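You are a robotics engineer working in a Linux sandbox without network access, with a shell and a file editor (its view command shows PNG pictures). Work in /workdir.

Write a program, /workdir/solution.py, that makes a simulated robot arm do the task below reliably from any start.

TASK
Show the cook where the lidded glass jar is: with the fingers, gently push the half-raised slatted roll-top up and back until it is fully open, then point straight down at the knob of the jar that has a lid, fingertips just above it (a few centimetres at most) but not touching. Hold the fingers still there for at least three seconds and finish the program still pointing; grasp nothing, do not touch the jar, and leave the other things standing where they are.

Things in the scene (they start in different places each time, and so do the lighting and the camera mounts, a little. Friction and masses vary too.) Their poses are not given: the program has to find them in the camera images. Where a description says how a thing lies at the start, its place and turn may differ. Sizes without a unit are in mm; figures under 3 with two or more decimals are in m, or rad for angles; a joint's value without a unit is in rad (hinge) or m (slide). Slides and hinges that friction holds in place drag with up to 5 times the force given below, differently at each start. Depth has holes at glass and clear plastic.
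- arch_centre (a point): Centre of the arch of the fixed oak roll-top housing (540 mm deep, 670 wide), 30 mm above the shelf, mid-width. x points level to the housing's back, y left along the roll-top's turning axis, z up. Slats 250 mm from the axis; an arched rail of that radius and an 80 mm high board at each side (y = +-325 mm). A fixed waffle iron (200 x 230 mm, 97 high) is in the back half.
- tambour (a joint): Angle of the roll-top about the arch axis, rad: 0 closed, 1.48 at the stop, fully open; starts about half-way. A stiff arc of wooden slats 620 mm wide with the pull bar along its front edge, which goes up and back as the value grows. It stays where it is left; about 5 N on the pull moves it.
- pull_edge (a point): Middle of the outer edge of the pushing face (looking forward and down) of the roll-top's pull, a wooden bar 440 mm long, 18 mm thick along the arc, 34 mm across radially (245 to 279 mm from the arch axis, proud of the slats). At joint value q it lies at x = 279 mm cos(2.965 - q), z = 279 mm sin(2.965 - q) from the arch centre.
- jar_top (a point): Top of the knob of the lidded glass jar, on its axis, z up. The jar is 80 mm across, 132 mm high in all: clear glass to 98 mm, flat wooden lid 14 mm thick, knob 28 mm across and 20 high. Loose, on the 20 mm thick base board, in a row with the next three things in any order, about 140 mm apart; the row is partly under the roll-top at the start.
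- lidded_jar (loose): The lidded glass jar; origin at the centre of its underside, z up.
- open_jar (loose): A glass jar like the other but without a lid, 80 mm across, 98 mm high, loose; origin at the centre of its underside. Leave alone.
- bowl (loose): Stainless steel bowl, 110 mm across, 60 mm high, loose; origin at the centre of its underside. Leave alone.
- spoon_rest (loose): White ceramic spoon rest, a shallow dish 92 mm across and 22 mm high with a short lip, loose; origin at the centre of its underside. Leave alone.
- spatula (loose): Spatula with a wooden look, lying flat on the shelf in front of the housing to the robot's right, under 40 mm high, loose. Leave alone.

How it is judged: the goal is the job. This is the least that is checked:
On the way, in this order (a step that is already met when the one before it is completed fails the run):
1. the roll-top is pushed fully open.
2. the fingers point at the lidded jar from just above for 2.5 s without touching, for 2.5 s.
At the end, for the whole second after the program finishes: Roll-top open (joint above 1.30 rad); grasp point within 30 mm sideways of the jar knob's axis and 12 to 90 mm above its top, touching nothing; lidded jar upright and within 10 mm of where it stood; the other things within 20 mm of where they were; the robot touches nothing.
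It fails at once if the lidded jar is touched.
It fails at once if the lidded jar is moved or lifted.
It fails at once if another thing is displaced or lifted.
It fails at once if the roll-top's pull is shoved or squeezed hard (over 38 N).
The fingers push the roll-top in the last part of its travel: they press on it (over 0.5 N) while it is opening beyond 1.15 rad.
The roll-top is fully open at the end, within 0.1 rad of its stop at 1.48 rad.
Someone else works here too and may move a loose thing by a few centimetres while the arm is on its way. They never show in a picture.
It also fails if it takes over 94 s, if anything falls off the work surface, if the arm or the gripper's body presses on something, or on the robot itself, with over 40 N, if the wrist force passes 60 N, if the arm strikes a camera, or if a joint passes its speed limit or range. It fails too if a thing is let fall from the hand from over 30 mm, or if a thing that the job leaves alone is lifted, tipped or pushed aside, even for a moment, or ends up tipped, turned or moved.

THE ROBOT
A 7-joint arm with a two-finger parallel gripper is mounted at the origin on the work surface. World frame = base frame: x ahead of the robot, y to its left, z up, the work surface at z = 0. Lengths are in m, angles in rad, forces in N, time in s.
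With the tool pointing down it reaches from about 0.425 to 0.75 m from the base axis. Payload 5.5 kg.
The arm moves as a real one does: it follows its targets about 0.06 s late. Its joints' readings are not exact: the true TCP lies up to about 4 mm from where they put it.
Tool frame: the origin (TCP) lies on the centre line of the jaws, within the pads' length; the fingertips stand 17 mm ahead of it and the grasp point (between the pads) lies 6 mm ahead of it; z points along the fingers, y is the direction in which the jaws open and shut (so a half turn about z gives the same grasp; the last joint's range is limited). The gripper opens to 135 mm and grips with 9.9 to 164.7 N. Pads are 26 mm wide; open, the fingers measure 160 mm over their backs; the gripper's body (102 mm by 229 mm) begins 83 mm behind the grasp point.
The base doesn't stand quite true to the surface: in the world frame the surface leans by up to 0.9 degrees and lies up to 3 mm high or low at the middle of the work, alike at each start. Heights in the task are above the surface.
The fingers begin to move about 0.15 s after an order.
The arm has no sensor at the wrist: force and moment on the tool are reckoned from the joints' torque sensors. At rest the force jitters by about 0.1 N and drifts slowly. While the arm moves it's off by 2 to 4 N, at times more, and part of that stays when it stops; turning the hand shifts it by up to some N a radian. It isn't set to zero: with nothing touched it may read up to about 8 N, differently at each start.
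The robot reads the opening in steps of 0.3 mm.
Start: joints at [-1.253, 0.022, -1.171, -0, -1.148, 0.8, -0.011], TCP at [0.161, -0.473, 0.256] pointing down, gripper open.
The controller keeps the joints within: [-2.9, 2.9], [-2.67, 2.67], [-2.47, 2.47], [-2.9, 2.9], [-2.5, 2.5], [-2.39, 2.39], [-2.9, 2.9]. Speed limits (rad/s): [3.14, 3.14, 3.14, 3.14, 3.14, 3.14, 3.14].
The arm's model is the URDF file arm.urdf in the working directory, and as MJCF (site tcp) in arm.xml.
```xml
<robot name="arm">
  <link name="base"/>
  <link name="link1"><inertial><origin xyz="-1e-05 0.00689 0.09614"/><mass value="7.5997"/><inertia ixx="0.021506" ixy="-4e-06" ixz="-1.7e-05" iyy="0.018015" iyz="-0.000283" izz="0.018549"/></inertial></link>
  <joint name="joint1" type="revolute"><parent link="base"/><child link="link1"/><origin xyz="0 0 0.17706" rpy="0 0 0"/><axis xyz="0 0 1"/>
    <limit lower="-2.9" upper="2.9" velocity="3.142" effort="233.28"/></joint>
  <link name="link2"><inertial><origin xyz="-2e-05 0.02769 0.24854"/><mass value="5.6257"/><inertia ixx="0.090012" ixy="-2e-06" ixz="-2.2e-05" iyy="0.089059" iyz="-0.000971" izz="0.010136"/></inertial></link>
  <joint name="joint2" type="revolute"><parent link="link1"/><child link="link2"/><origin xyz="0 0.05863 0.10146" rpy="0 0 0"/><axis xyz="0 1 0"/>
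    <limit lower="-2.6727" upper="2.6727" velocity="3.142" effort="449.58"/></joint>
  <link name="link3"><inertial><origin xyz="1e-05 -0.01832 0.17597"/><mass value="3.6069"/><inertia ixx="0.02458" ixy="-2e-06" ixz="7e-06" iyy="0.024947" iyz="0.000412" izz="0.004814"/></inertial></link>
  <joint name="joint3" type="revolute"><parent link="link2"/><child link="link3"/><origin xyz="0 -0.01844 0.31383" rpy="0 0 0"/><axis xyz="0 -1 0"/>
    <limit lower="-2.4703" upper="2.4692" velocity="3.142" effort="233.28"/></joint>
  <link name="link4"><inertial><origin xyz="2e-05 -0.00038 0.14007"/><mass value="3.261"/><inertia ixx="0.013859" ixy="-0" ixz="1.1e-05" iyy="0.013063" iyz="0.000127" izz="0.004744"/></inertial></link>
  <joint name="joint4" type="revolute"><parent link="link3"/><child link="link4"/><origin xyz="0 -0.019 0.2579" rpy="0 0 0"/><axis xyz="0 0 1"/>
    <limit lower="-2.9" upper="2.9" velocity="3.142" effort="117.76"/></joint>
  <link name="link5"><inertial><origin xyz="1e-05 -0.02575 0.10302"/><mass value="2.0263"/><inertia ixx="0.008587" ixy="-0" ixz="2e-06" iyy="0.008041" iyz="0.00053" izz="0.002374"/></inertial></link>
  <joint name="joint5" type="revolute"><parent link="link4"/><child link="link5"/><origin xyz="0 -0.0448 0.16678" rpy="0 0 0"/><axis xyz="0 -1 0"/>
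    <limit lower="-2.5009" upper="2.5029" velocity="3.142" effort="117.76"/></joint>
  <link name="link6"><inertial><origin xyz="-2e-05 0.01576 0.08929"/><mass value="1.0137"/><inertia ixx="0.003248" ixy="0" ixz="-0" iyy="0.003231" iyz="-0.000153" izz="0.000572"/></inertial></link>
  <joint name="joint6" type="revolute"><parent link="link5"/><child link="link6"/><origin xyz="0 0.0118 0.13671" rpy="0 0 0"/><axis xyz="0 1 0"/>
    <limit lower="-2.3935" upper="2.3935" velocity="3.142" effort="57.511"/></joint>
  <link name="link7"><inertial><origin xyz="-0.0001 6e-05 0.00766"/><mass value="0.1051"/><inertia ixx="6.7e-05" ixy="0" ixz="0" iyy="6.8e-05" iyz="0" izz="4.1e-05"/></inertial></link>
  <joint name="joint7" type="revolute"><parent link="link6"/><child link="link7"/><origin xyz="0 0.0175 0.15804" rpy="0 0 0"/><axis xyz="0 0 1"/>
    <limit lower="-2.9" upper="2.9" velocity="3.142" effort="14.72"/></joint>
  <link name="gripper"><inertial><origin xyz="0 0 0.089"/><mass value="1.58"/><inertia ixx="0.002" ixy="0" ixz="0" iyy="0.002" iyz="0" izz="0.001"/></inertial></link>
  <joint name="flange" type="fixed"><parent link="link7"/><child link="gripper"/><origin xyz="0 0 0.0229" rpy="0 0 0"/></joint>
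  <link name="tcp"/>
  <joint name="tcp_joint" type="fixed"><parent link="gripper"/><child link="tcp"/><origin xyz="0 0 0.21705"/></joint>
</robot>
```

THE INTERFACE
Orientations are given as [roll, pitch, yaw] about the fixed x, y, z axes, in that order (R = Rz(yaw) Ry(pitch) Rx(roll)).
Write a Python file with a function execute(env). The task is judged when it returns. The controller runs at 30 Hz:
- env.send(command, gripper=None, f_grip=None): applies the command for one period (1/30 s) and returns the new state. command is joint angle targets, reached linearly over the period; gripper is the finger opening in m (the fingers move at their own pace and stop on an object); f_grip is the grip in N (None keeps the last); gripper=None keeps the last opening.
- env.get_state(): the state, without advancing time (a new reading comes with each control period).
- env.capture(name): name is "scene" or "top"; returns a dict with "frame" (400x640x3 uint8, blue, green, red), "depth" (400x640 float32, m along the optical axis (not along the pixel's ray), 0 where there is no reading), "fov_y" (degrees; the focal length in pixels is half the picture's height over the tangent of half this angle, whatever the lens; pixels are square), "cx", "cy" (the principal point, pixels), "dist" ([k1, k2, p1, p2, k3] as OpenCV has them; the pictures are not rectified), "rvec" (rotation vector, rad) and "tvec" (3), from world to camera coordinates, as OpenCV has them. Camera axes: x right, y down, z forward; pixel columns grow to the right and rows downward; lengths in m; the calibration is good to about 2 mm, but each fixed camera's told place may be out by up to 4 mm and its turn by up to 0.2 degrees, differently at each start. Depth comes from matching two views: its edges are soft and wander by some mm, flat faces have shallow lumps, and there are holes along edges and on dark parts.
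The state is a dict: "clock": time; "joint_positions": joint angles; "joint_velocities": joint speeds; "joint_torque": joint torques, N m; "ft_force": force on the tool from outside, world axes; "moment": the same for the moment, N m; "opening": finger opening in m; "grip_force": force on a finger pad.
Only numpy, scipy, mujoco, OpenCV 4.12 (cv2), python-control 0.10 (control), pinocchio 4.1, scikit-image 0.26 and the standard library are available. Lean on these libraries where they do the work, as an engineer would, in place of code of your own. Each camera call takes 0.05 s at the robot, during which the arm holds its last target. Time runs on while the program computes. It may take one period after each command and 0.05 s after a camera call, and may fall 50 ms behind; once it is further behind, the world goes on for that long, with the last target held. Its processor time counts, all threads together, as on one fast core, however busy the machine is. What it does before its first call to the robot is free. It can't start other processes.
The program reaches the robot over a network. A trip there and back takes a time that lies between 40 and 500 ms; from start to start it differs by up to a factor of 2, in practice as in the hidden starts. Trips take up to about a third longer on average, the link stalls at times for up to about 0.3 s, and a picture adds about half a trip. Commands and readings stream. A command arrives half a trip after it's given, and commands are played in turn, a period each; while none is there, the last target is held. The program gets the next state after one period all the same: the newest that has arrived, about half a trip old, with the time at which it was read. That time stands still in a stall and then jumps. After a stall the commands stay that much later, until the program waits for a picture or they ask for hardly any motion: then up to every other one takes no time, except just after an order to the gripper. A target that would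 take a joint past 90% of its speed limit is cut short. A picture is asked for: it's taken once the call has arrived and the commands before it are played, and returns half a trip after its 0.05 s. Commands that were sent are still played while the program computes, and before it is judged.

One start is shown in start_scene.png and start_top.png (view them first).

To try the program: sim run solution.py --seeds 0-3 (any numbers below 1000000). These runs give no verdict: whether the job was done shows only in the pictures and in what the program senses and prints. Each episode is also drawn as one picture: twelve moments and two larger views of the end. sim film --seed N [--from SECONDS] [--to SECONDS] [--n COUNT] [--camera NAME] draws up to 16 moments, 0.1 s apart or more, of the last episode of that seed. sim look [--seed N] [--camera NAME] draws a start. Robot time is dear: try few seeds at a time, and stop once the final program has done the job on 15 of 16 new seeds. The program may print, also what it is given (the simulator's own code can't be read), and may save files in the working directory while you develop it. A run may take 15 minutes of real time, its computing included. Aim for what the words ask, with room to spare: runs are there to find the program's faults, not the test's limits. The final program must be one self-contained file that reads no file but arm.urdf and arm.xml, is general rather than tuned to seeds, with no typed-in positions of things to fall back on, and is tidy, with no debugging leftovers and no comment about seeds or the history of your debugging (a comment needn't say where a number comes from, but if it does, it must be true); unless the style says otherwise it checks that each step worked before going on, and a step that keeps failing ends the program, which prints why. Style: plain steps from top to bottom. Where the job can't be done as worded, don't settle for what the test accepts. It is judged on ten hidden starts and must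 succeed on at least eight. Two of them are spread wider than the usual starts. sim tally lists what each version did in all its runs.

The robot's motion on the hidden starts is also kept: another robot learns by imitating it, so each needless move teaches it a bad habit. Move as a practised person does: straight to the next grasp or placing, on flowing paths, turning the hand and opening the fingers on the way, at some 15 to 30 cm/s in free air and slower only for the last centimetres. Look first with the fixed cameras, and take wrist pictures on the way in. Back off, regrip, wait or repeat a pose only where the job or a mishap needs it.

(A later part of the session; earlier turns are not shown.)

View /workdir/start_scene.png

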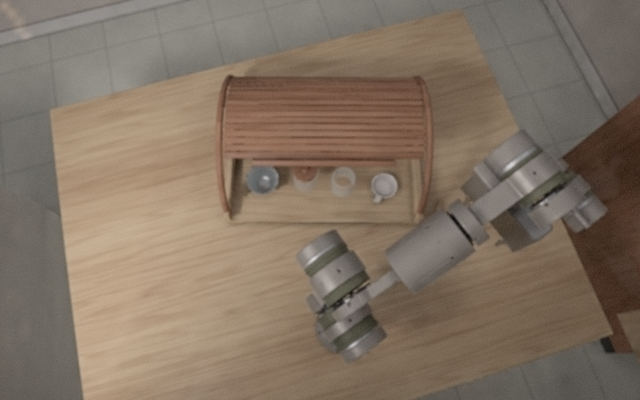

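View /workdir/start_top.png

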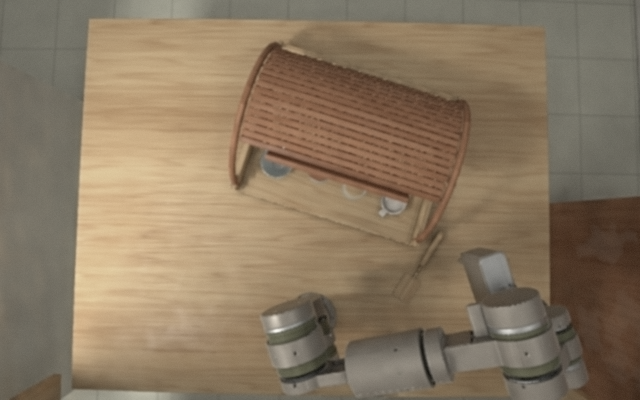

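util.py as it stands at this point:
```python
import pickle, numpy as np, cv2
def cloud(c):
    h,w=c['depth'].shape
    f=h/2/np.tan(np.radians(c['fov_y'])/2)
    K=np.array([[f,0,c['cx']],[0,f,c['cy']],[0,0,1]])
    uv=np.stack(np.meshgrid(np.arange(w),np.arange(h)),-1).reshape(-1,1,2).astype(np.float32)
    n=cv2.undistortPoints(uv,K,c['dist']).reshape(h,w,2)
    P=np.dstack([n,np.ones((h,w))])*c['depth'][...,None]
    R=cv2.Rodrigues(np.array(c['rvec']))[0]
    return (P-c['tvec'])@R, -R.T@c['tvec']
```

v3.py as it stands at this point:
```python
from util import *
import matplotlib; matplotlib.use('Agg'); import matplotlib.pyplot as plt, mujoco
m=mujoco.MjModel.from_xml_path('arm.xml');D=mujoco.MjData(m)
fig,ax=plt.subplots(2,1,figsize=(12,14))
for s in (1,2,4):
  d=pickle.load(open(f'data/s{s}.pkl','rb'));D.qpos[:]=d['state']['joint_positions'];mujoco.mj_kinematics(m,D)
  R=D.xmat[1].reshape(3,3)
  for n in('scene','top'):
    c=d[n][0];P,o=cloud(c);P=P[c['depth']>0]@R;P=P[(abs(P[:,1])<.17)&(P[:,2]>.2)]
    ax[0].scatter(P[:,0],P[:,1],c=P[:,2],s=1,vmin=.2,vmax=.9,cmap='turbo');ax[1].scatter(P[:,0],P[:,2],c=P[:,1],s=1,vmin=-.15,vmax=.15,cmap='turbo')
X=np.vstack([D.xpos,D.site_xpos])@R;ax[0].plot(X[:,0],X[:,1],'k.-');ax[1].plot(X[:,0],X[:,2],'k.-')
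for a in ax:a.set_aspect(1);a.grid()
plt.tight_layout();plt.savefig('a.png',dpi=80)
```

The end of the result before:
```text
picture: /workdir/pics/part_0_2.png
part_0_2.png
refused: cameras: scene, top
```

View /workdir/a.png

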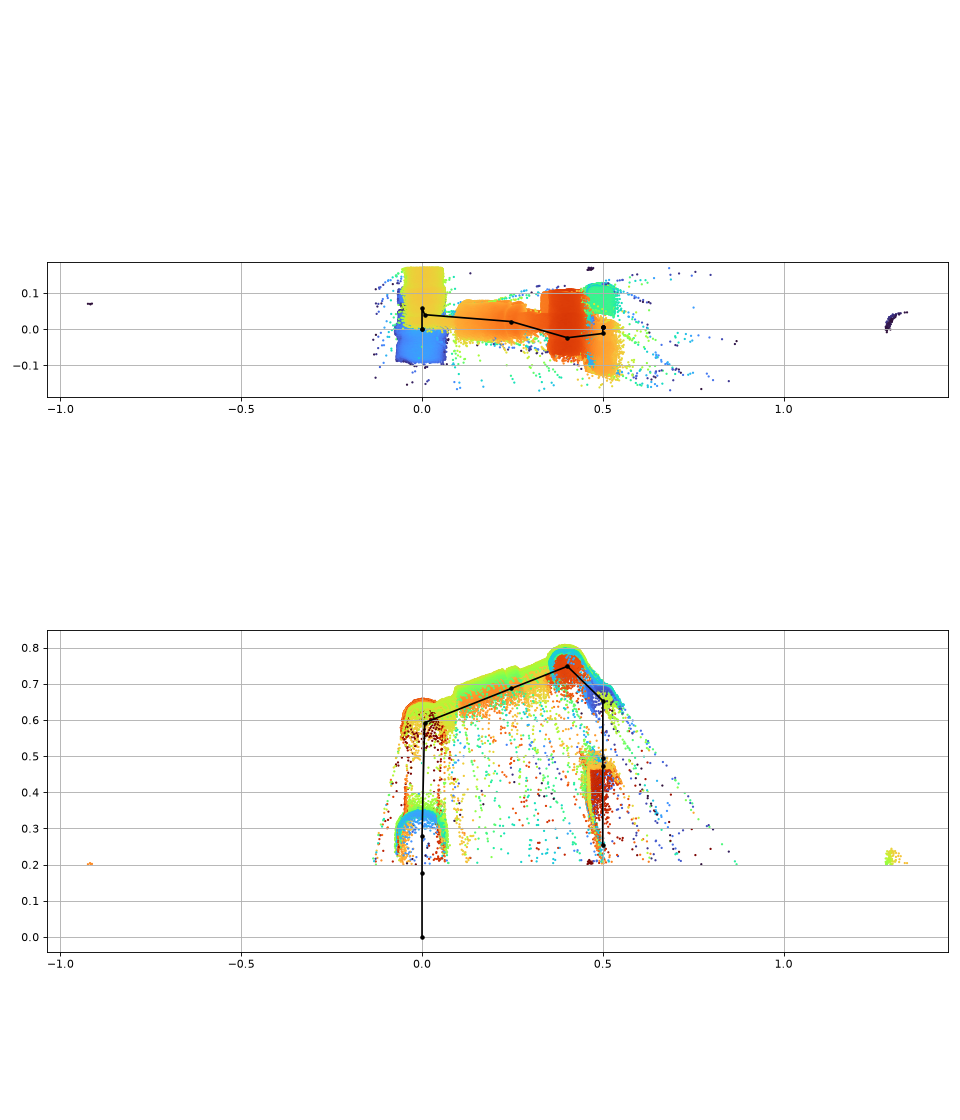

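```bash
cd /workdir; cat > v3.py <<'E'
from util import *
import matplotlib; matplotlib.use('Agg'); import matplotlib.pyplot as plt, mujoco
m=mujoco.MjModel.from_xml_path('arm.xml');D=mujoco.MjData(m)
fig,ax=plt.subplots(2,2,figsize=(16,14));ax=ax.ravel()
for s in (1,2,4):
  d=pickle.load(open(f'data/s{s}.pkl','rb'));D.qpos[:]=d['state']['joint_positions'];mujoco.mj_kinematics(m,D)
  R=D.site_xmat[0].reshape(3,3)
  for n in('scene','top'):
    c=d[n][0];P,o=cloud(c);P=(P[c['depth']>0]-D.site_xpos[0])@R;P=P[(abs(P[:,1])<.2)&(abs(P[:,0])<.12)&(P[:,2]<.05)&(P[:,2]>-.45)]
    ax[0].scatter(P[:,1],-P[:,2],c=P[:,0],s=2,vmin=-.07,vmax=.07,cmap='turbo');ax[1].scatter(P[:,0],-P[:,2],c=P[:,1],s=2,vmin=-.15,vmax=.15,cmap='turbo')
print(R)
ax[2].imshow(d['top'][0]['frame'][220:400,420:620,::-1],interpolation='bicubic');ax[3].imshow(d['scene'][0]['frame'][110:290,430:630,::-1],interpolation='bicubic')
for a in ax[:2]:a.set_aspect(1);a.grid()
plt.tight_layout();plt.savefig('a.png',dpi=80)
E
python3 v3.py
```

View /workdir/a.png

View /workdir/pics/part_0_2.png

```text
[[-3.22933941e-01  9.46421446e-01 -3.40993516e-04]
 [ 9.46420614e-01  3.22934111e-01  1.25742905e-03]
 [ 1.30017626e-03  8.33432255e-05 -9.99999151e-01]]
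```

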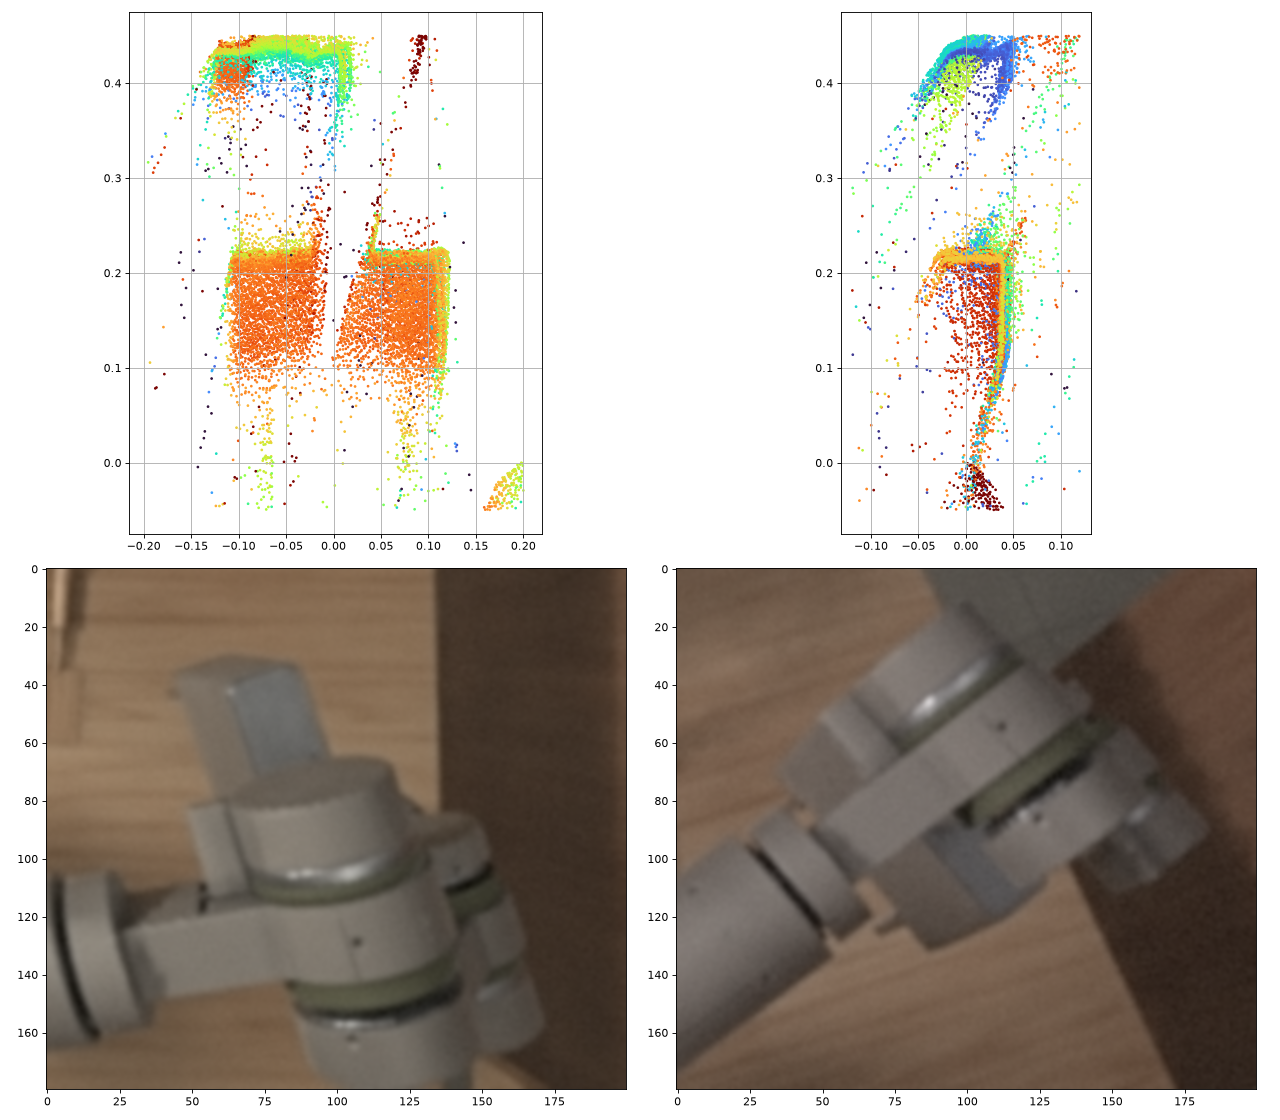

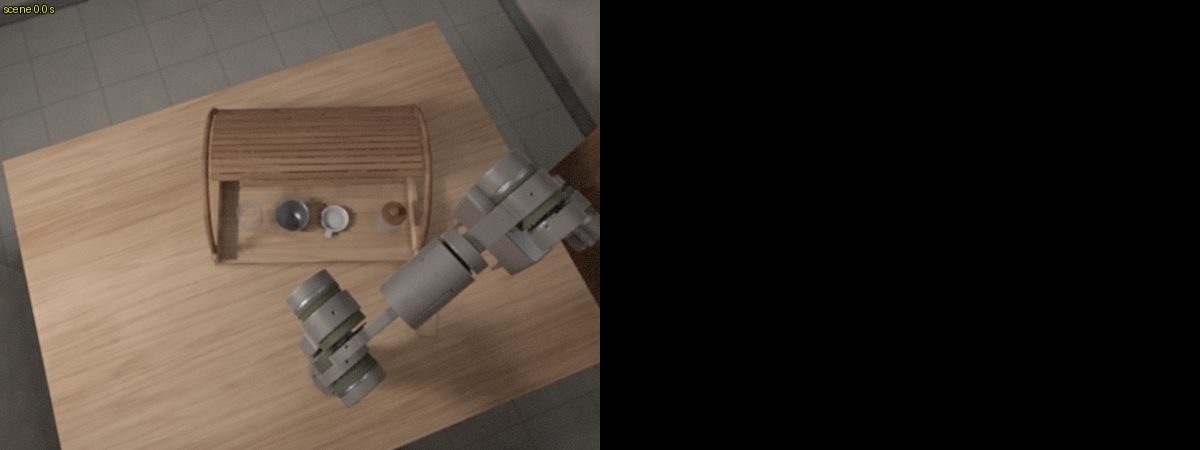

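```bash
cd /workdir; cat > solution.py <<'E'
"""Push the roll-top fully open with closed fingers, then point down at the lidded jar.

Unless said otherwise, places are in the arch frame (origin at the arch centre, x to the
housing's back, y along the roll-top's axis, z up), and a hand pose is (fingertip, rotation).
"""
import cv2
import mujoco
import numpy as np
from scipy import ndimage
from scipy.interpolate import BPoly
from scipy.optimize import least_squares
from scipy.spatial.transform import Rotation, Slerp

DT = 1 / 30

# Housing and jar
ARCH_HEIGHT = 0.030
ARCH_RADIUS = 0.250
HOUSING_WIDTH = 0.670
RAIL_Y = 0.325
RAIL_THICKNESS = 0.012          # from a rail's centre line to its skin
PULL_CLOSED = 2.965             # bearing of the pushing face at joint value 0
PULL_MIDDLE = 0.262             # radius of the middle of the pushing face
PULL_OUTER = 0.279
PULL_THICKNESS = 0.018
OPEN_ANGLE = 1.48
LID_RADIUS = 0.040
LID_Z = 0.020 + 0.112 - ARCH_HEIGHT
KNOB_Z = 0.020 + 0.132 - ARCH_HEIGHT

# Hand
TIP_AHEAD = 0.017               # fingertips ahead of the TCP
PAD_HALF_WIDTH = 0.013
FINGER_LENGTH = 0.094
BODY_HALF = (0.051, 0.115)

# Motion
FREE_SPEED = 0.27
PUSH_SPEED = 0.08
TOUCH_SPEED = 0.03
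TURN_SPEED = 1.0
ACCELERATION = 0.5
PUSH_TILT = np.radians(30)      # least lean of the fingers from straight down while pushing
POINT_GAP = 0.025               # fingertips above the knob
CLEARANCE = 0.025               # kept between the hand and the housing


class StepFailed(Exception):
    """A step of the job could not be done."""


# ---------------------------------------------------------------- seeing

class Frame:
    """A rigid frame placed in the world."""

    def __init__(self, origin, rotation):
        self.origin, self.rotation = origin, rotation

    def to_world(self, points):
        return points @ self.rotation.as_matrix().T + self.origin

    def from_world(self, points):
        return (points - self.origin) @ self.rotation.as_matrix()


class View:
    """One depth picture, as world points."""

    def __init__(self, shot):
        depth = shot["depth"]
        rows, cols = depth.shape
        focal = rows / 2 / np.tan(np.radians(shot["fov_y"]) / 2)
        self.lens = np.array([[focal, 0, shot["cx"]], [0, focal, shot["cy"]], [0, 0, 1]])
        maps = cv2.initUndistortRectifyMap(self.lens, np.asarray(shot["dist"], float), None,
                                           self.lens, (cols, rows), cv2.CV_32FC1)
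        depth = cv2.remap(depth, *maps, cv2.INTER_NEAREST)
        turn = Rotation.from_rotvec(np.array(shot["rvec"], float)).inv()
        self.camera = Frame(-turn.apply(np.array(shot["tvec"], float)), turn)
        v, u = np.mgrid[:rows, :cols]
        rays = np.dstack([(u - shot["cx"]) / focal, (v - shot["cy"]) / focal, np.ones(u.shape)])
        self.points = self.camera.to_world(rays * depth[..., None])
        self.valid = depth > 0

    def look_towards(self, points):
        """What is seen in the direction of each world point, and whether it has a reading."""
        pixels = self.camera.from_world(points) @ self.lens.T
        rows, cols = self.valid.shape
        u = np.clip(np.rint(pixels[..., 0] / pixels[..., 2]).astype(int), 0, cols - 1)
        v = np.clip(np.rint(pixels[..., 1] / pixels[..., 2]).astype(int), 0, rows - 1)
        return self.points[v, u], self.valid[v, u]


def find_surface(view):
    """Frame of the work surface, which leans a little."""
    flat = view.points[view.valid & (np.abs(view.points[..., 2]) < 0.025)][::40]
    slope_x, slope_y, height = least_squares(
        lambda p: flat[:, :2] @ p[:2] + p[2] - flat[:, 2], [0, 0, np.median(flat[:, 2])],
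        loss="cauchy", f_scale=0.002).x
    return Frame(np.array([0, 0, height]), Rotation.from_rotvec([slope_y, -slope_x, 0]))


def find_arch(view):
    """The arch frame, from a cylinder fitted to the slats and rails; None if not seen."""
    surface = find_surface(view)
    points = surface.from_world(view.points)
    high = view.valid & (points[..., 2] > 0.17) & (points[..., 2] < 0.32)
    labels, count = ndimage.label(ndimage.binary_closing(high, iterations=2))
    if count == 0:
        return None
    shell = points[high & (labels == 1 + np.argmax(np.bincount(labels.ravel())[1:]))][::4]
    if len(shell) < 500:
        return None

    across = np.linalg.eigh(np.cov(shell[:, :2].T))[1][:, 0]
    middle = shell[:, :2].mean(axis=0)
    across *= np.sign(across @ middle)

    def off_cylinder(p):
        distance, yaw, radius = p
        x = shell[:, :2] @ [np.cos(yaw), np.sin(yaw)] - distance
        return np.hypot(x, shell[:, 2] - ARCH_HEIGHT) - radius

    guess = [across @ middle, np.arctan2(across[1], across[0]), ARCH_RADIUS]
    fit = least_squares(off_cylinder, guess, loss="cauchy", f_scale=0.002)
    distance, yaw, radius = fit.x
    turn = Rotation.from_euler("z", yaw)
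    along = shell[np.abs(fit.fun) < 0.012] @ turn.apply([0, 1, 0])
    right, left = np.percentile(along, [0.5, 99.5])
    if abs(radius - ARCH_RADIUS) > 0.012 or abs(left - right - HOUSING_WIDTH) > 0.05:
        return None
    centre = turn.apply([distance, (left + right) / 2, ARCH_HEIGHT])
    return Frame(surface.to_world(centre), surface.rotation * turn)


def find_opening(view, arch):
    """The roll-top's joint value, from the pull standing proud of the slats; None if not seen."""
    x, y, z = arch.from_world(view.points[view.valid]).T
    on_pull = (np.abs(y) < 0.21) & (z > 0.14) & (np.abs(np.hypot(x, z) - PULL_OUTER) < 0.010)
    if on_pull.sum() < 60:
        return None
    middle = np.median(np.arctan2(z[on_pull], x[on_pull]))
    return PULL_CLOSED - middle - PULL_THICKNESS / 2 / PULL_OUTER


def find_knob(views, arches):
    """Top of the jar's knob, and the share of the lid that was seen.

    Each cell of a grid at the lid's height votes for the lid if a camera sees something at that
    height there, against it if the camera sees through to something lower, and not at all if
    the cell is hidden. The lid is the disc with the most votes.
    """
    cell = 0.002
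    x, y = np.mgrid[-0.28:0.0:cell, -0.31:0.31:cell]
    grid = np.dstack([x, y, np.full(x.shape, LID_Z)])
    votes, seen = np.zeros(x.shape), np.zeros(x.shape, bool)
    for name, view in views.items():
        hit, valid = view.look_towards(arches[name].to_world(grid))
        height = arches[name].from_world(hit)[..., 2]
        lower = valid & (height < LID_Z - 0.015)
        lid = valid & ~lower & (height < KNOB_Z + 0.012)
        votes += 1.0 * lid - 1.0 * lower - 0.3 * ~valid
        seen |= lid
    size = 2 * round(LID_RADIUS / cell) + 1
    disc = cv2.getStructuringElement(cv2.MORPH_ELLIPSE, (size, size)).astype(float)
    disc /= disc.sum()
    score = ndimage.gaussian_filter(cv2.filter2D(votes, -1, disc, borderType=cv2.BORDER_CONSTANT), 1)
    best = np.unravel_index(np.argmax(score), score.shape)
    share = cv2.filter2D(seen.astype(float), -1, disc, borderType=cv2.BORDER_CONSTANT)[best]
    return np.array([x[best], y[best], KNOB_Z]), share


# ---------------------------------------------------------------- the arm

class Kinematics:
    """The arm's model, in world coordinates."""

    def __init__(self):
        self.model = mujoco.MjModel.from_xml_path("arm.xml")
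        self.data = mujoco.MjData(self.model)
        self.low, self.high = (self.model.jnt_range + [0.08, -0.08]).T

    def pose(self, joints):
        self.data.qpos[:] = joints
        mujoco.mj_kinematics(self.model, self.data)
        axes = self.data.site("tcp").xmat.reshape(3, 3)
        return self.data.site("tcp").xpos + TIP_AHEAD * axes[:, 2], axes.copy()

    def solve(self, joints, tip, axes):
        """Joint angles for a pose, with the least change from the given ones."""
        jacobian = np.zeros((6, 7))
        for _ in range(30):
            tip_now, axes_now = self.pose(joints)
            error = np.r_[tip - tip_now, cv2.Rodrigues(axes @ axes_now.T)[0].ravel()]
            if np.linalg.norm(error) < 2e-5:
                return joints
            mujoco.mj_comPos(self.model, self.data)
            mujoco.mj_jac(self.model, self.data, jacobian[:3], jacobian[3:], tip_now,
                          self.model.body("gripper").id)
            step = jacobian.T @ np.linalg.solve(jacobian @ jacobian.T + 1e-5 * np.eye(6), error)
            step *= min(1.0, 0.3 / np.abs(step).max())
            joints = np.clip(joints + step, self.low, self.high)
        raise StepFailed(f"the arm cannot reach {np.round(tip, 3)}")

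    def sight_gap(self, joints, eye, target):
        """By how much the line of sight from eye to target misses the arm, taken as balls."""
        tip, axes = self.pose(joints)
        place, pitch_axis = self.data.xpos, self.data.xmat.reshape(-1, 3, 3)[:, :, 1]
        body = tip - 0.17 * axes[:, 2]
        rods = [(place[3], place[5]), (place[5], place[6]), (place[6], body),
                (place[3], place[3] + 0.09 * pitch_axis[3]),
                (place[5] - 0.02 * pitch_axis[5], place[5] + 0.09 * pitch_axis[5]),
                (place[6], place[6] - 0.07 * pitch_axis[6]),
                (body - 0.07 * axes[:, 1], body + 0.07 * axes[:, 1])]
        balls = np.vstack([np.linspace(a, b, 8) for a, b in rods])
        ray = (eye - target) / np.linalg.norm(eye - target)
        return np.linalg.norm(np.cross(balls - target, ray), axis=1).min() - 0.06
E
cat > t1.py <<'E'
import pickle,time
from solution import *
np.set_printoptions(precision=3,suppress=True,linewidth=200)
K=Kinematics()
def pp(q,y,t):
    a=PULL_CLOSED-q;R=Rotation.from_euler('y',np.pi-t)
    return np.array([PULL_MIDDLE*np.cos(a),y,PULL_MIDDLE*np.sin(a)])+R.apply([.013,0,0]),R
for s in range(6):
    d=pickle.load(open(f'data/s{s}.pkl','rb'))
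    for i in range(2):
        t=time.process_time()
        V={n:View(d[n][i]) for n in('scene','top')};A={n:find_arch(V[n]) for n in V}
        qs=[find_opening(V[n],A[n]) for n in V];k=find_knob(V,A)
        print(s,round(time.process_time()-t,2),[A[n].origin for n in V],np.array(qs),k,[find_knob({n:V[n]},A)[0] for n in V])
    a=A['top']
    for y in(-.18,-.1,0,.1,.18):
        j=d['state']['joint_positions'];o=[]
        for q,t in((qs[0]-.1,.68),(1.48,.52)):
            p,R=pp(q,y,t);j=K.solve(j,a.to_world(p),(a.rotation*R).as_matrix());o.append(j)
        print('   ',y,*o,np.array([K.sight_gap(j,V[n].camera.origin,a.to_world(k[0])) for n in V]))
    j=K.solve(j,a.to_world(k[0]+[0,0,.025]),(a.rotation*pp(0,0,0)[1]).as_matrix());print('    final',j,np.array([K.sight_gap(j,V[n].camera.origin,a.to_world(k[0])) for n in V]))
E
OMP_NUM_THREADS=1 python3 t1.py
```

```text
0 0.14 [array([ 0.629, -0.063,  0.026]), array([ 0.638, -0.062,  0.032])] [0.81  0.817] (array([-0.142, -0.07 ,  0.122]), np.float64(0.8182521268368135)) [array([-0.144, -0.07 ,  0.122]), array([-0.14 , -0.068,  0.122])]
0 0.11 [array([ 0.63 , -0.063,  0.026]), array([ 0.638, -0.063,  0.032])] [0.812 0.818] (array([-0.142, -0.07 ,  0.122]), np.float64(0.8576952822892496)) [array([-0.144, -0.07 ,  0.122]), array([-0.14 , -0.068,  0.122])]
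    -0.18 [-0.553 -1.044 -2.075  0.121 -1.368  0.079 -0.174] [-0.408 -0.242 -1.449  0.022 -1.038  0.383 -0.053] [0.019 0.039]
    -0.1 [ 0.159 -1.003 -2.085 -0.317 -1.349  0.109  0.449] [-0.193 -0.225 -1.439 -0.084 -1.04   0.381  0.151] [-0.005 -0.013]
    0 [ 0.613 -0.818 -2.041 -0.544 -1.289  0.217  0.885] [ 0.052 -0.149 -1.383 -0.202 -1.019  0.414  0.384] [-0.045 -0.03 ]
    0.1 [ 0.804 -0.56  -1.918 -0.613 -1.195  0.3    1.112] [ 0.252 -0.02  -1.279 -0.29  -0.971  0.484  0.576] [0.011 0.05 ]
    0.18 [ 0.885 -0.345 -1.779 -0.636 -1.113  0.367  1.222] [ 0.378  0.113 -1.159 -0.34  -0.916  0.564  0.695] [0.059 0.118]
    final [-0.17  -0.019 -1.33  -0.004 -1.151  0.686  0.183] [-0.012 -0.038]
1 0.11 [array([0.676, 0.01 , 0.037]), array([0.68 , 0.01 , 0.026])] [0.851 0.856] (array([-0.144,  0.206,  0.122]), np.float64(0.9064191802010826)) [array([-0.144,  0.204,  0.122]), array([-0.14 ,  0.206,  0.122])]
1 0.11 [array([0.675, 0.008, 0.038]), array([0.678, 0.011, 0.026])] [0.855 0.862] (array([-0.144,  0.208,  0.122]), np.float64(0.9010054137664345)) [array([-0.144,  0.21 ,  0.122]), array([-0.142,  0.206,  0.122])]
    -0.18 [-0.864 -0.513 -1.841  0.543 -1.173  0.239 -0.937] [-0.414  0.079 -1.174  0.244 -0.949  0.487 -0.488] [0.196 0.155]
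    -0.1 [-0.667 -0.68  -1.933  0.453 -1.213  0.174 -0.732] [-0.261 -0.009 -1.26   0.175 -0.968  0.441 -0.344] [0.167 0.086]
    0 [-0.248 -0.81  -1.99   0.218 -1.231  0.094 -0.328] [-0.043 -0.075 -1.324  0.069 -0.966  0.418 -0.135] [0.08  0.016]
    0.1 [ 0.324 -0.812 -2.002 -0.146 -1.216  0.079  0.219] [ 0.188 -0.079 -1.334 -0.046 -0.956  0.421  0.089] [ 0.008 -0.009]
    0.18 [ 0.695 -0.725 -1.981 -0.37  -1.181  0.141  0.585] [ 0.367 -0.037 -1.3   -0.134 -0.944  0.44   0.262] [-0.002 -0.035]
    final [ 0.364  0.169 -1.16   0.002 -1.064  0.757  0.268] [-0.013 -0.045]
2 0.1 [array([ 0.585, -0.146,  0.024]), array([ 0.593, -0.151,  0.036])] [0.987 0.972] (array([-0.152, -0.24 ,  0.122]), np.float64(0.8747099767981439)) [array([-0.15 , -0.242,  0.122]), array([-0.152, -0.236,  0.122])]
2 0.1 [array([ 0.583, -0.146,  0.024]), array([ 0.593, -0.151,  0.036])] [0.998 0.972] (array([-0.15 , -0.238,  0.122]), np.float64(0.8615622583139984)) [array([-0.15 , -0.242,  0.122]), array([-0.152, -0.236,  0.122])]
    -0.18 [-1.112 -0.834 -1.941  0.446 -1.308  0.203 -0.671] [-0.679 -0.225 -1.42   0.158 -1.069  0.383 -0.31 ] [-0.024 -0.002]
    -0.1 [-0.66  -0.92  -1.971  0.191 -1.309  0.129 -0.274] [-0.464 -0.271 -1.462  0.053 -1.063  0.372 -0.11 ] [-0.039 -0.053]
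    0 [ 0.063 -0.893 -1.979 -0.26  -1.292  0.134  0.364] [-0.185 -0.259 -1.459 -0.086 -1.059  0.372  0.152] [ 0.03  -0.014]
    0.1 [ 0.505 -0.737 -1.938 -0.498 -1.245  0.226  0.782] [ 0.068 -0.182 -1.405 -0.208 -1.036  0.406  0.392] [0.098 0.087]
    0.18 [ 0.688 -0.558 -1.852 -0.575 -1.183  0.296  0.979] [ 0.236 -0.081 -1.327 -0.282 -0.999  0.46   0.552] [0.144 0.157]
    final [-0.721 -0.01  -1.311 -0.006 -1.161  0.68  -0.374] [-0.023 -0.038]
3 0.1 [array([ 0.632, -0.158,  0.038]), array([ 0.628, -0.164,  0.03 ])] [0.823 0.859] (array([-0.144, -0.062,  0.122]), np.float64(0.8360402165506573)) [array([-0.148, -0.066,  0.122]), array([-0.134, -0.062,  0.122])]
3 0.1 [array([ 0.633, -0.158,  0.038]), array([ 0.628, -0.163,  0.03 ])] [0.819 0.861] (array([-0.144, -0.064,  0.122]), np.float64(0.8306264501160092)) [array([-0.148, -0.064,  0.122]), array([-0.134, -0.064,  0.122])]
    -0.18 [-1.26  -0.356 -1.74   0.634 -1.169  0.352 -1.213] [-0.737  0.12  -1.124  0.331 -0.957  0.544 -0.69 ] [0.064 0.069]
    -0.1 [-1.179 -0.57  -1.881  0.611 -1.246  0.289 -1.105] [-0.609 -0.009 -1.248  0.28  -1.003  0.467 -0.572] [0.033 0.018]
    0 [-0.983 -0.822 -2.007  0.541 -1.328  0.21  -0.881] [-0.408 -0.132 -1.357  0.191 -1.037  0.401 -0.384] [-0.02  -0.037]
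    0.1 [-0.512 -0.991 -2.066  0.305 -1.351  0.11  -0.447] [-0.164 -0.205 -1.424  0.074 -1.035  0.379 -0.154] [-0.022 -0.049]
    0.18 [ 0.156 -1.006 -2.078 -0.106 -1.334  0.07   0.14 ] [ 0.045 -0.218 -1.442 -0.03  -1.018  0.386  0.046] [0.02 0.02]
    final [-0.437  0.105 -1.218 -0.008 -1.089  0.733 -0.434] [-0.022 -0.053]
4 0.1 [array([0.652, 0.013, 0.028]), array([0.649, 0.006, 0.027])] [0.839 0.86 ] (array([-0.13 ,  0.068,  0.122]), np.float64(0.8708430007733952)) [array([-0.132,  0.07 ,  0.122]), array([-0.124,  0.068,  0.122])]
4 0.1 [array([0.654, 0.012, 0.028]), array([0.649, 0.005, 0.027])] [0.838 0.859] (array([-0.132,  0.068,  0.122]), np.float64(0.8808971384377416)) [array([-0.134,  0.068,  0.122]), array([-0.124,  0.068,  0.122])]
    -0.18 [-0.912 -0.736 -1.964  0.511 -1.269  0.199 -0.841] [-0.413 -0.068 -1.308  0.192 -1.005  0.421 -0.387] [0.141 0.075]
    -0.1 [-0.602 -0.877 -2.022  0.356 -1.294  0.127 -0.543] [-0.233 -0.133 -1.368  0.106 -1.009  0.396 -0.216] [0.07  0.025]
    0 [ 0.051 -0.926 -2.045 -0.042 -1.285  0.067  0.053] [ 0.013 -0.161 -1.4   -0.015 -0.992  0.398  0.019] [-0.008 -0.016]
    0.1 [ 0.636 -0.831 -2.035 -0.394 -1.249  0.139  0.605] [ 0.255 -0.118 -1.368 -0.134 -0.986  0.41   0.252] [-0.025 -0.032]
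    0.18 [ 0.898 -0.672 -1.974 -0.522 -1.198  0.213  0.875] [ 0.427 -0.043 -1.308 -0.215 -0.963  0.447  0.418] [-0.033  0.026]
    final [ 0.137  0.087 -1.241 -0.004 -1.11   0.713  0.144] [-0.002 -0.058]
5 0.1 [array([0.69 , 0.002, 0.037]), array([0.694, 0.001, 0.034])] [0.781 0.784] (array([-0.14 , -0.204,  0.122]), np.float64(0.7594740912606341)) [array([-0.142, -0.206,  0.122]), array([-0.138, -0.2  ,  0.122])]
5 0.1 [array([0.69 , 0.003, 0.037]), array([0.693, 0.002, 0.033])] [0.783 0.783] (array([-0.14 , -0.204,  0.122]), np.float64(0.745552977571539)) [array([-0.146, -0.208,  0.122]), array([-0.138, -0.202,  0.122])]
    -0.18 [-0.088 -0.924 -2.054 -0.146 -1.286  0.066  0.203] [-0.233 -0.128 -1.359 -0.043 -0.985  0.414  0.072] [-0.026 -0.03 ]
    -0.1 [ 0.355 -0.832 -2.041 -0.406 -1.255  0.133  0.624] [-0.046 -0.087 -1.327 -0.135 -0.981  0.425  0.251] [-0.03  -0.022]
    0 [ 0.656 -0.623 -1.956 -0.55  -1.185  0.228  0.941] [ 0.162  0.01  -1.247 -0.232 -0.947  0.478  0.45 ] [0.034 0.048]
    0.1 [ 0.812 -0.373 -1.805 -0.608 -1.098  0.316  1.125] [ 0.33   0.154 -1.115 -0.304 -0.89   0.566  0.609] [0.094 0.13 ]
    0.18 [ 0.887 -0.167 -1.647 -0.631 -1.025  0.392  1.216] [ 0.438  0.3   -0.967 -0.346 -0.828  0.663  0.707] [0.138 0.198]
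    final [-0.296  0.07  -1.242 -0.006 -1.11   0.724  0.013] [-0.02  -0.051]
```

```bash
cd /workdir; cat > t2.py <<'E'
import pickle,time
from solution import *
import matplotlib; matplotlib.use('Agg'); import matplotlib.pyplot as plt
np.set_printoptions(precision=4,suppress=True,linewidth=200)
fig,ax=plt.subplots(3,3,figsize=(20,13))
for s in range(6):
    d=pickle.load(open(f'data/s{s}.pkl','rb'))
    for n in('scene','top'):
        V=View(d[n][0]);A=find_arch(V);q=find_opening(V,A);L=A.from_world(V.points[V.valid])
        B=L[(abs(L[:,1])<.28)&(abs(L[:,0]+.27)<.035)&(L[:,2]<0)&(L[:,2]>-.045)]
        f=least_squares(lambda p:p[2]+.01*np.tanh((B[:,0]-p[0]-p[1]*B[:,1])/.005)-B[:,2],[-.27,0,-.02],loss='cauchy',f_scale=.003).x
        e=.279*np.cos(2.965-q)
        print(s,n,f,'pull',round(e,4),'pull-edge',round(e-f[0],4),'jar-edge',(find_knob({n:V},{n:A})[0][0]-f[0]).round(4),'edge world',A.to_world(np.array([f[0],0,0])),A.rotation.as_euler('xyz')[2].round(4))
        if s in(0,2,3):
            a=ax[(0,2,3).index(s)]
            Rr=L[(abs(abs(L[:,1])-.327)<.007)&(abs(L[:,0])<.3)&(L[:,2]<.3)];a[0].plot(Rr[:,0],Rr[:,2],'.',ms=2);t=np.linspace(0,3.14);a[0].plot(.25*np.cos(t),.25*np.sin(t),'k',lw=.5);a[0].set_aspect(1)
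            S=L[(abs(L[:,1])<.2)&(L[:,2]>.1)&(L[:,2]<.3)];a[1].plot(np.arctan2(S[:,2],S[:,0]),np.hypot(S[:,0],S[:,2]),'.',ms=1);a[1].set_ylim(.23,.29);a[1].grid(True)
            S=L[(abs(L[:,1])<.36)&(L[:,2]>.2)&(L[:,2]<.3)&(abs(L[:,0]-.08)<.04)];a[2].plot(S[:,1],np.hypot(S[:,0],S[:,2]),'.',ms=1);a[2].set_ylim(.23,.29);a[2].grid(True)
plt.tight_layout();plt.savefig('a.png',dpi=80)
E
OMP_NUM_THREADS=1 python3 t2.py
```

View /workdir/a.png

```text
0 scene [-0.2728  0.0061 -0.0183] pull -0.1539 pull-edge 0.1189 jar-edge 0.1288 edge world [0.3731 0.0316 0.0285] -0.3561
0 top [-0.2718 -0.0094 -0.0191] pull -0.1522 pull-edge 0.1196 jar-edge 0.1318 edge world [0.383  0.0334 0.0339] -0.3576
1 scene [-0.2721  0.015  -0.019 ] pull -0.1442 pull-edge 0.1279 jar-edge 0.1281 edge world [ 0.4051 -0.0174  0.0392] 0.1011
1 top [-0.2738  0.0075 -0.0195] pull -0.1429 pull-edge 0.1309 jar-edge 0.1338 edge world [ 0.4072 -0.0175  0.0285] 0.1012
2 scene [-0.2682  0.0146 -0.0194] pull -0.1105 pull-edge 0.1578 jar-edge 0.1182 edge world [ 0.3326 -0.0549  0.0255] -0.3446
2 top [-0.2719 -0.0072 -0.0207] pull -0.1143 pull-edge 0.1575 jar-edge 0.1199 edge world [ 0.3376 -0.0582  0.0364] -0.3494
3 scene [-0.2761  0.0158 -0.0208] pull -0.1509 pull-edge 0.1252 jar-edge 0.1281 edge world [ 0.3563 -0.1618  0.0398] 0.0125
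3 top [-0.2695 -0.0075 -0.0198] pull -0.1423 pull-edge 0.1271 jar-edge 0.1355 edge world [ 0.3588 -0.1628  0.0315] -0.0035
4 scene [-0.2749  0.0119 -0.0199] pull -0.1471 pull-edge 0.1278 jar-edge 0.1429 edge world [0.3775 0.0116 0.0304] 0.0038
4 top [-0.2699 -0.0088 -0.0193] pull -0.142 pull-edge 0.1279 jar-edge 0.1459 edge world [0.3788 0.0085 0.0288] -0.0097
5 scene [-0.272  -0.0056 -0.0189] pull -0.1605 pull-edge 0.1115 jar-edge 0.13 edge world [0.4307 0.0839 0.0384] -0.3067
5 top [-0.2736  0.0058 -0.019 ] pull -0.1599 pull-edge 0.1138 jar-edge 0.1356 edge world [0.4329 0.0833 0.0349] -0.3062
```

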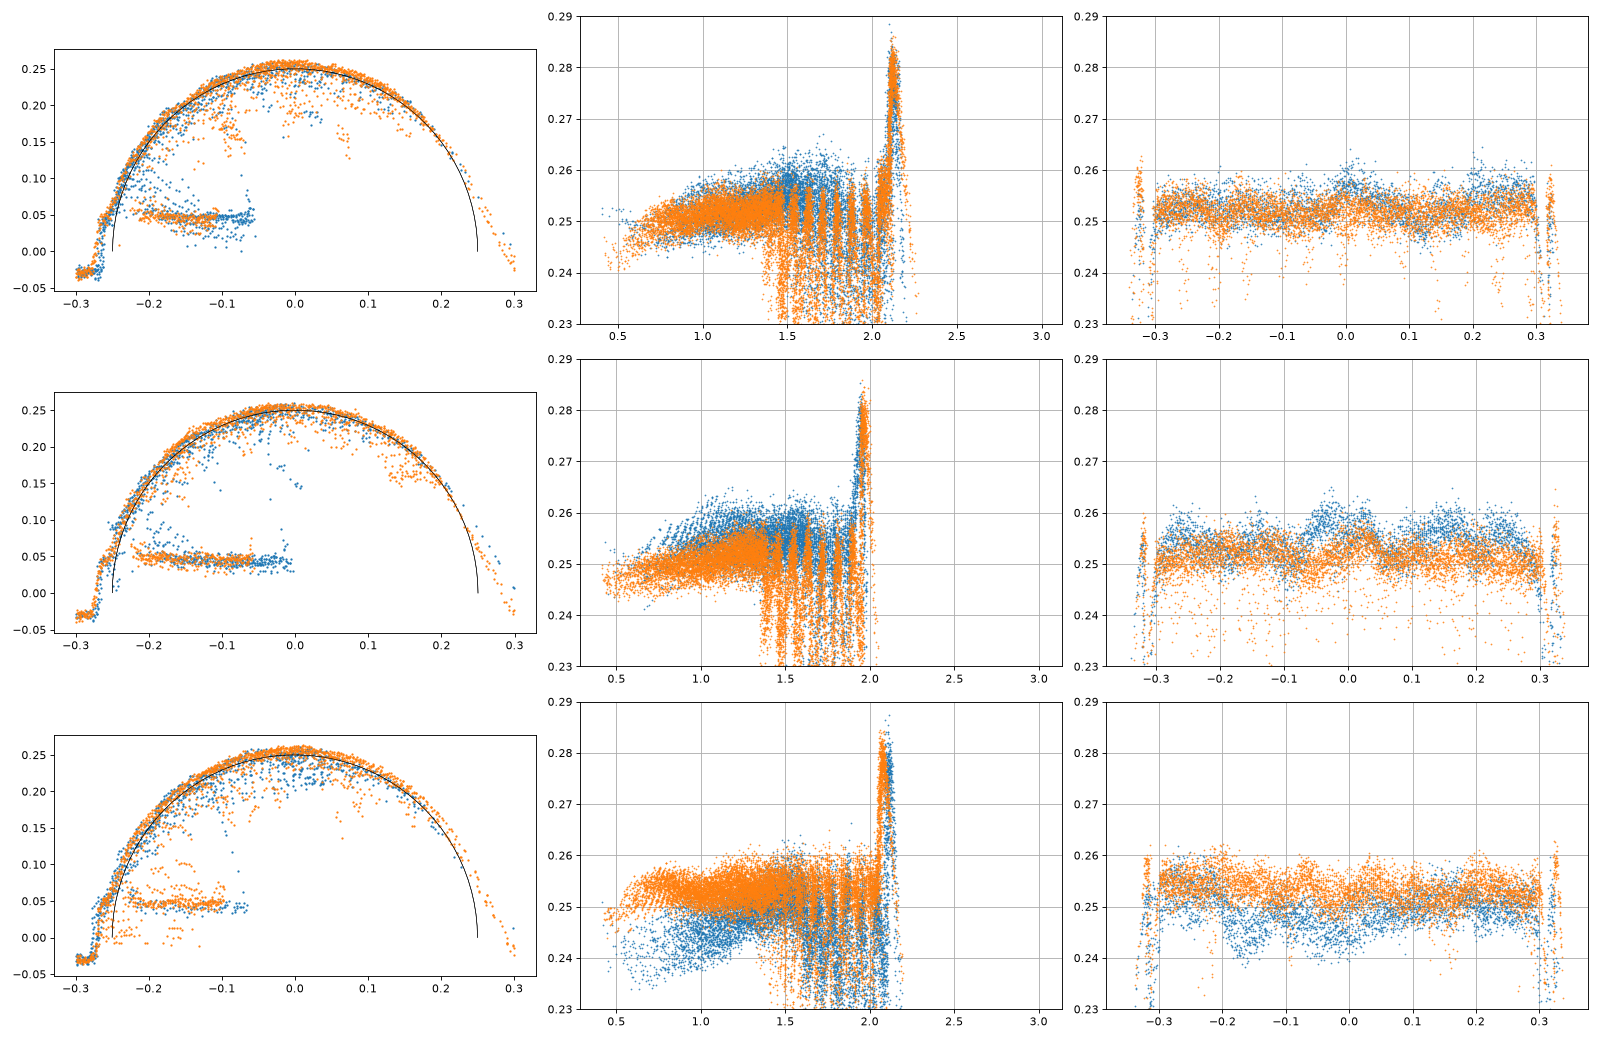

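```bash
cd /workdir; python3 - <<'E'
s=open('solution.py').read()
s=s.replace('''    centre = turn.apply([distance, (left + right) / 2, ARCH_HEIGHT])
    return''','''    centre = turn.apply([distance, (left + right) / 2, ARCH_HEIGHT])

    # The step at the base board's front edge fixes the distance better than the slats do.
    x, y, z = Frame(centre, turn).from_world(points[view.valid]).T
    near = (np.abs(x + HOUSING_DEPTH / 2) < 0.035) & (np.abs(y) < 0.28) & (np.abs(z + 0.02) < 0.02)
    if near.sum() > 500:
        x, y, z = x[near] + HOUSING_DEPTH / 2, y[near], z[near]
        shift = least_squares(
            lambda p: p[2] + BOARD_THICKNESS / 2 * np.tanh((x - p[0] - p[1] * y) / 0.005) - z,
            [0, 0, BOARD_THICKNESS / 2 - ARCH_HEIGHT], loss="cauchy", f_scale=0.003).x[0]
        centre += turn.apply([np.clip(shift, -0.01, 0.01), 0, 0])
    return''')
s=s.replace("HOUSING_WIDTH = 0.670\n","HOUSING_WIDTH = 0.670\nHOUSING_DEPTH = 0.540\nBOARD_THICKNESS = 0.020\n").replace("= 0.020 + 0.1","= BOARD_THICKNESS + 0.1")
s=s.replace("np.radians(30) ","np.radians(20) ")
s+='''

class Arm:
    """Moves the hand through poses given in the arch frame."""

    def __init__(self, env, kinematics, arch):
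        self.env, self.kinematics, self.arch = env, kinematics, arch
        self.state = env.get_state()
        self.joints = np.array(self.state["joint_positions"])

    def pose(self, joints=None):
        """The pose at these joint angles; by default the one last commanded."""
        tip, axes = self.kinematics.pose(self.joints if joints is None else joints)
        return self.arch.from_world(tip), self.arch.rotation.inv() * Rotation.from_matrix(axes)

    def solve(self, tip, turn):
        return self.kinematics.solve(self.joints, self.arch.to_world(tip),
                                     (self.arch.rotation * turn).as_matrix())

    def force(self):
        return np.array(self.state["ft_force"]) @ self.arch.rotation.as_matrix()

    def step(self, tip, turn):
        self.joints = self.solve(tip, turn)
        self.state = self.env.send(self.joints, gripper=0.0, f_grip=20.0)

    def hold(self, seconds):
        for _ in range(round(seconds / DT)):
            self.state = self.env.send(self.joints)


# ---------------------------------------------------------------- paths

def down(yaw):
    """Fingers straight down; at yaw 0 the hand's long side lies along the roll-top's axis."""
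    return Rotation.from_euler("yz", [np.pi, yaw])


def push_poses(arch, y, angles):
    """Poses with the fingertips' leading edge on the middle of the pull, at these joint values.

    The fingers lean away from the robot's base, a little more than the pushing face does.
    """
    bearing = PULL_CLOSED - np.atleast_1d(angles)
    zero = np.zeros(len(bearing))
    contact = np.c_[PULL_MIDDLE * np.cos(bearing), zero + y, PULL_MIDDLE * np.sin(bearing)]
    forward = np.c_[np.sin(bearing), zero, -np.cos(bearing)]
    outward = contact - arch.from_world(np.zeros(3))
    lean = np.tan(np.logaddexp(10 * PUSH_TILT, 10 * (bearing - np.pi / 2)) / 10)
    fingers = np.c_[lean, lean * np.clip(outward[:, 1] / outward[:, 0], -0.5, 0.5), zero - 1]
    jaws = np.cross(forward, fingers)
    axes = np.stack([np.cross(jaws, fingers), jaws, fingers], axis=2)
    axes /= np.linalg.norm(axes, axis=1, keepdims=True)
    return contact + PAD_HALF_WIDTH * axes[:, :, 0], Rotation.from_matrix(axes)


def rail_gap(tips, turns):
    """Least distance between the hand and the arched rails over these poses."""
    bearing = np.linspace(0, np.pi, 60)
    rails = np.vstack([np.c_[ARCH_RADIUS * np.cos(bearing), np.full(60, y), ARCH_RADIUS * np.sin(bearing)]
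                       for y in (-RAIL_Y, RAIL_Y)])
    in_hand = (rails - np.reshape(tips, (-1, 1, 3))) @ turns.as_matrix()
    boxes = [([0, 0, -FINGER_LENGTH / 2], [0.02, 0.025, FINGER_LENGTH / 2]),
             ([0, 0, -FINGER_LENGTH - 0.07], [*BODY_HALF, 0.07])]
    return min(np.linalg.norm(np.maximum(np.abs(in_hand - centre) - half, 0), axis=-1).min()
               for centre, half in boxes) - RAIL_THICKNESS


def curve(start, leave, arrive, end):
    """A Bezier curve between two poses, with its handles raised as far as the rails require."""
    s = np.linspace(0, 1, 100)
    turned = np.clip(s / 0.9, 0, 1)
    turns = Slerp([0, 1], Rotation.concatenate([start[1], end[1]]))(turned ** 2 * (3 - 2 * turned))
    needed = min(CLEARANCE, rail_gap(*start), rail_gap(*end)) - 0.005
    first, last = start[0] + leave, end[0] + arrive
    for rise in np.arange(0, 0.4, 0.03):
        handles = np.array([start[0], first, (first + last) / 2 + [0, 0, rise], last, end[0]])
        tips = BPoly(handles[:, None], [0, 1])(s)
        if rail_gap(tips[::2], turns[::2]) >= needed:
            return tips, turns
    raise StepFailed("no path clear of the housing's rails")


def timed(tips, turns, speeds):
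    """The path resampled at the control rate, from rest to rest, within the given speeds."""
    lengths = np.maximum(np.linalg.norm(np.diff(tips, axis=0), axis=1),
                         (turns[:-1].inv() * turns[1:]).magnitude() * FREE_SPEED / TURN_SPEED) + 1e-9
    along = np.r_[0, np.cumsum(lengths)]
    caps = np.r_[0, np.broadcast_to(speeds, along.shape)[1:-1], 0]
    speeds = np.sqrt(caps ** 2 + 2 * ACCELERATION * np.abs(along - along[:, None])).min(axis=1)
    times = np.r_[0, np.cumsum(2 * lengths / (speeds[:-1] + speeds[1:]))]
    ticks = np.interp(np.arange(-2 * DT, times[-1] + 3 * DT, DT), times, along)
    ticks = np.clip(ndimage.uniform_filter1d(ticks, 5, mode="nearest"), 0, along[-1])
    return zip(np.column_stack([np.interp(ticks, along, axis) for axis in tips.T]),
               Slerp(along, turns)(ticks))
'''
open('solution.py','w').write(s)
open('exp.py','w').write(s+'''
import pickle
def execute(env):
    K=Kinematics();np.set_printoptions(precision=3,suppress=True)
    shots=[{n:env.capture(n) for n in('scene','top')}]
    V={n:View(c) for n,c in shots[0].items()};A={n:find_arch(V[n]) for n in V}
    arch=Frame(np.mean([a.origin for a in A.values()],0),Rotation.concatenate([a.rotation for a in A.values()]).mean())
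    q0=np.mean([find_opening(V[n],A[n]) for n in V]);k,sh=find_knob(V,A);print(q0,k,sh)
    arm=Arm(env,K,arch);y=np.clip(k[1]-np.sign(k[1])*.27,-.17,.17);log=[]
    def rec(ph):
        t=arm.pose(arm.state['joint_positions']);c=arm.pose()
        log.append([ph,arm.state['clock'],*(t[0]-t[1].apply([.013,0,0])),*(c[0]-c[1].apply([.013,0,0])),*arm.force(),arm.state['opening']])
    def look():
        shots.append({n:env.capture(n) for n in V});W={n:View(c) for n,c in shots[-1].items()}
        print([find_opening(W[n],A[n]) for n in V],[find_knob({n:W[n]},A) for n in V]);return find_knob(W,A)
    T,R=push_poses(arch,y,np.linspace(q0-.06,1.41,80))
    d=T[0]-T[1];t,r=curve(arm.pose(),(T[0]-arm.pose()[0])*.25,.08*d/np.linalg.norm(d),(T[0],R[0]))
    sp=np.r_[np.full(99,FREE_SPEED),np.where(np.linspace(q0-.06,1.41,80)<q0+.04,TOUCH_SPEED,PUSH_SPEED)]
    for p in timed(np.r_[t[:-1],T],Rotation.concatenate([r[:-1],R]),sp): arm.step(*p);rec(0)
    q=1.41;F=[]
    while q<1.53:
        q+=.003/.262*DT;T,R=push_poses(arch,y,q);arm.step(T[0],R[0]);rec(1);F.append(-arm.force()[0])
        if len(F)>30 and F[-1]>np.median(F)+7:break
    for i in range(30):arm.hold(DT);rec(2)
    for p in timed(*push_poses(arch,y,np.linspace(q,q-.06,10)),.05):arm.step(*p);rec(3)
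    k2,sh=look()
    if sh>.4:k=k2
    home=arm.pose()
    for p in timed(*curve(arm.pose(),np.array([-.05,0,0]),np.array([0,0,.08]),(k+[0,0,.03],down(0 if abs(k[1])<.17 else np.sign(k[1])*1.3))),.2):arm.step(*p);rec(4)
    arm.hold(1);look()
    for p in timed(*curve(arm.pose(),np.array([0,0,.08]),np.array([-.05,0,0]),home),.2):arm.step(*p);rec(5)
    look()
    fn='data/e_%.3f.pkl'%arch.origin[0];print(fn);pickle.dump((np.array(log),shots,q0),open(fn,'wb'))
''')
E
sim run exp.py --seeds 0-2
```

```text
seed 0: ran (28.17 s, 0.09 s of it while the program computed)
  peaks (forces smoothed over 0.04 s; joint_speed as a share of its limit): {'wrist_N': 19.17, 'joint_speed': 0.42}
  printed:
    0.8207546626106681 [-0.14  -0.068  0.122] 0.8267594740912605
    [np.float64(1.4741858277864246), np.float64(1.4740967351448229)] [(array([-0.144, -0.066,  0.122]), np.float64(0.54292343387471)), (array([-0.14 , -0.068,  0.122]), np.float64(0.8143851508120649))]
    [np.float64(1.4695598155505865), np.float64(1.4643859684358491)] [(array([-0.14 , -0.076,  0.122]), np.float64(0.12683681361175558)), (array([-0.186, -0.074,  0.122]), np.float64(-2.4818413926249496e-19))]
    [np.float64(1.4652911323169096), np.float64(1.475513348516445)] [(array([-0.144, -0.07 ,  0.122]), np.float64(0.6326372776488784)), (array([-0.14 , -0.066,  0.122]), np.float64(0.8437741686001546))]
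    data/e_0.631.pkl
seed 1: ran (26.64 s, 0.1 s of it while the program computed)
  peaks (forces smoothed over 0.04 s; joint_speed as a share of its limit): {'wrist_N': 15.88, 'joint_speed': 0.24}
  printed:
    0.8655090453632677 [-0.142  0.206  0.122] 0.8948182521268364
    [np.float64(1.4664517782159274), np.float64(1.4662534822035176)] [(array([-0.144,  0.204,  0.122]), np.float64(0.8035576179427685)), (array([-0.138,  0.206,  0.122]), np.float64(0.7989172467130703))]
    [np.float64(1.448161291495008), np.float64(1.4635744223929203)] [(array([-0.012,  0.306,  0.122]), np.float64(6.505213034913027e-19)), (array([-0.182,  0.308,  0.122]), np.float64(5.963111948670274e-19))]
    [np.float64(1.4630252586830044), np.float64(1.4677928301968364)] [(array([-0.142,  0.202,  0.122]), np.float64(0.851508120649652)), (array([-0.14 ,  0.208,  0.122]), np.float64(0.8437741686001545))]
    data/e_0.674.pkl
seed 2: ran (25.53 s, 0.17 s of it while the program computed)
  peaks (forces smoothed over 0.04 s; joint_speed as a share of its limit): {'wrist_N': 18.44, 'joint_speed': 0.3}
  printed:
    0.9818466235717667 [-0.15  -0.24   0.122] 0.919566898685228
    [np.float64(1.4724765123246757), np.float64(1.4713400078839665)] [(array([-0.154, -0.244,  0.122]), np.float64(0.7602474864655838)), (array([-0.148, -0.232,  0.122]), np.float64(0.7416860015467903))]
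    [np.float64(1.4585658303913904), np.float64(1.4742301530024768)] [(array([-0.002, -0.31 ,  0.122]), np.float64(4.336808689942018e-19)), (array([-0.15 , -0.24 ,  0.122]), np.float64(0.051817478731631866))]
    [np.float64(1.468568444661022), np.float64(1.4732553838169409)] [(array([-0.154, -0.242,  0.122]), np.float64(0.7803557617942768)), (array([-0.148, -0.232,  0.122]), np.float64(0.7440061871616396))]
    data/e_0.589.pkl
seed 0 drawn, picture: /workdir/pics/film_9_0.png
seed 1 drawn, picture: /workdir/pics/film_9_1.png
seed 2 drawn, picture: /workdir/pics/film_9_2.png
3 run
```

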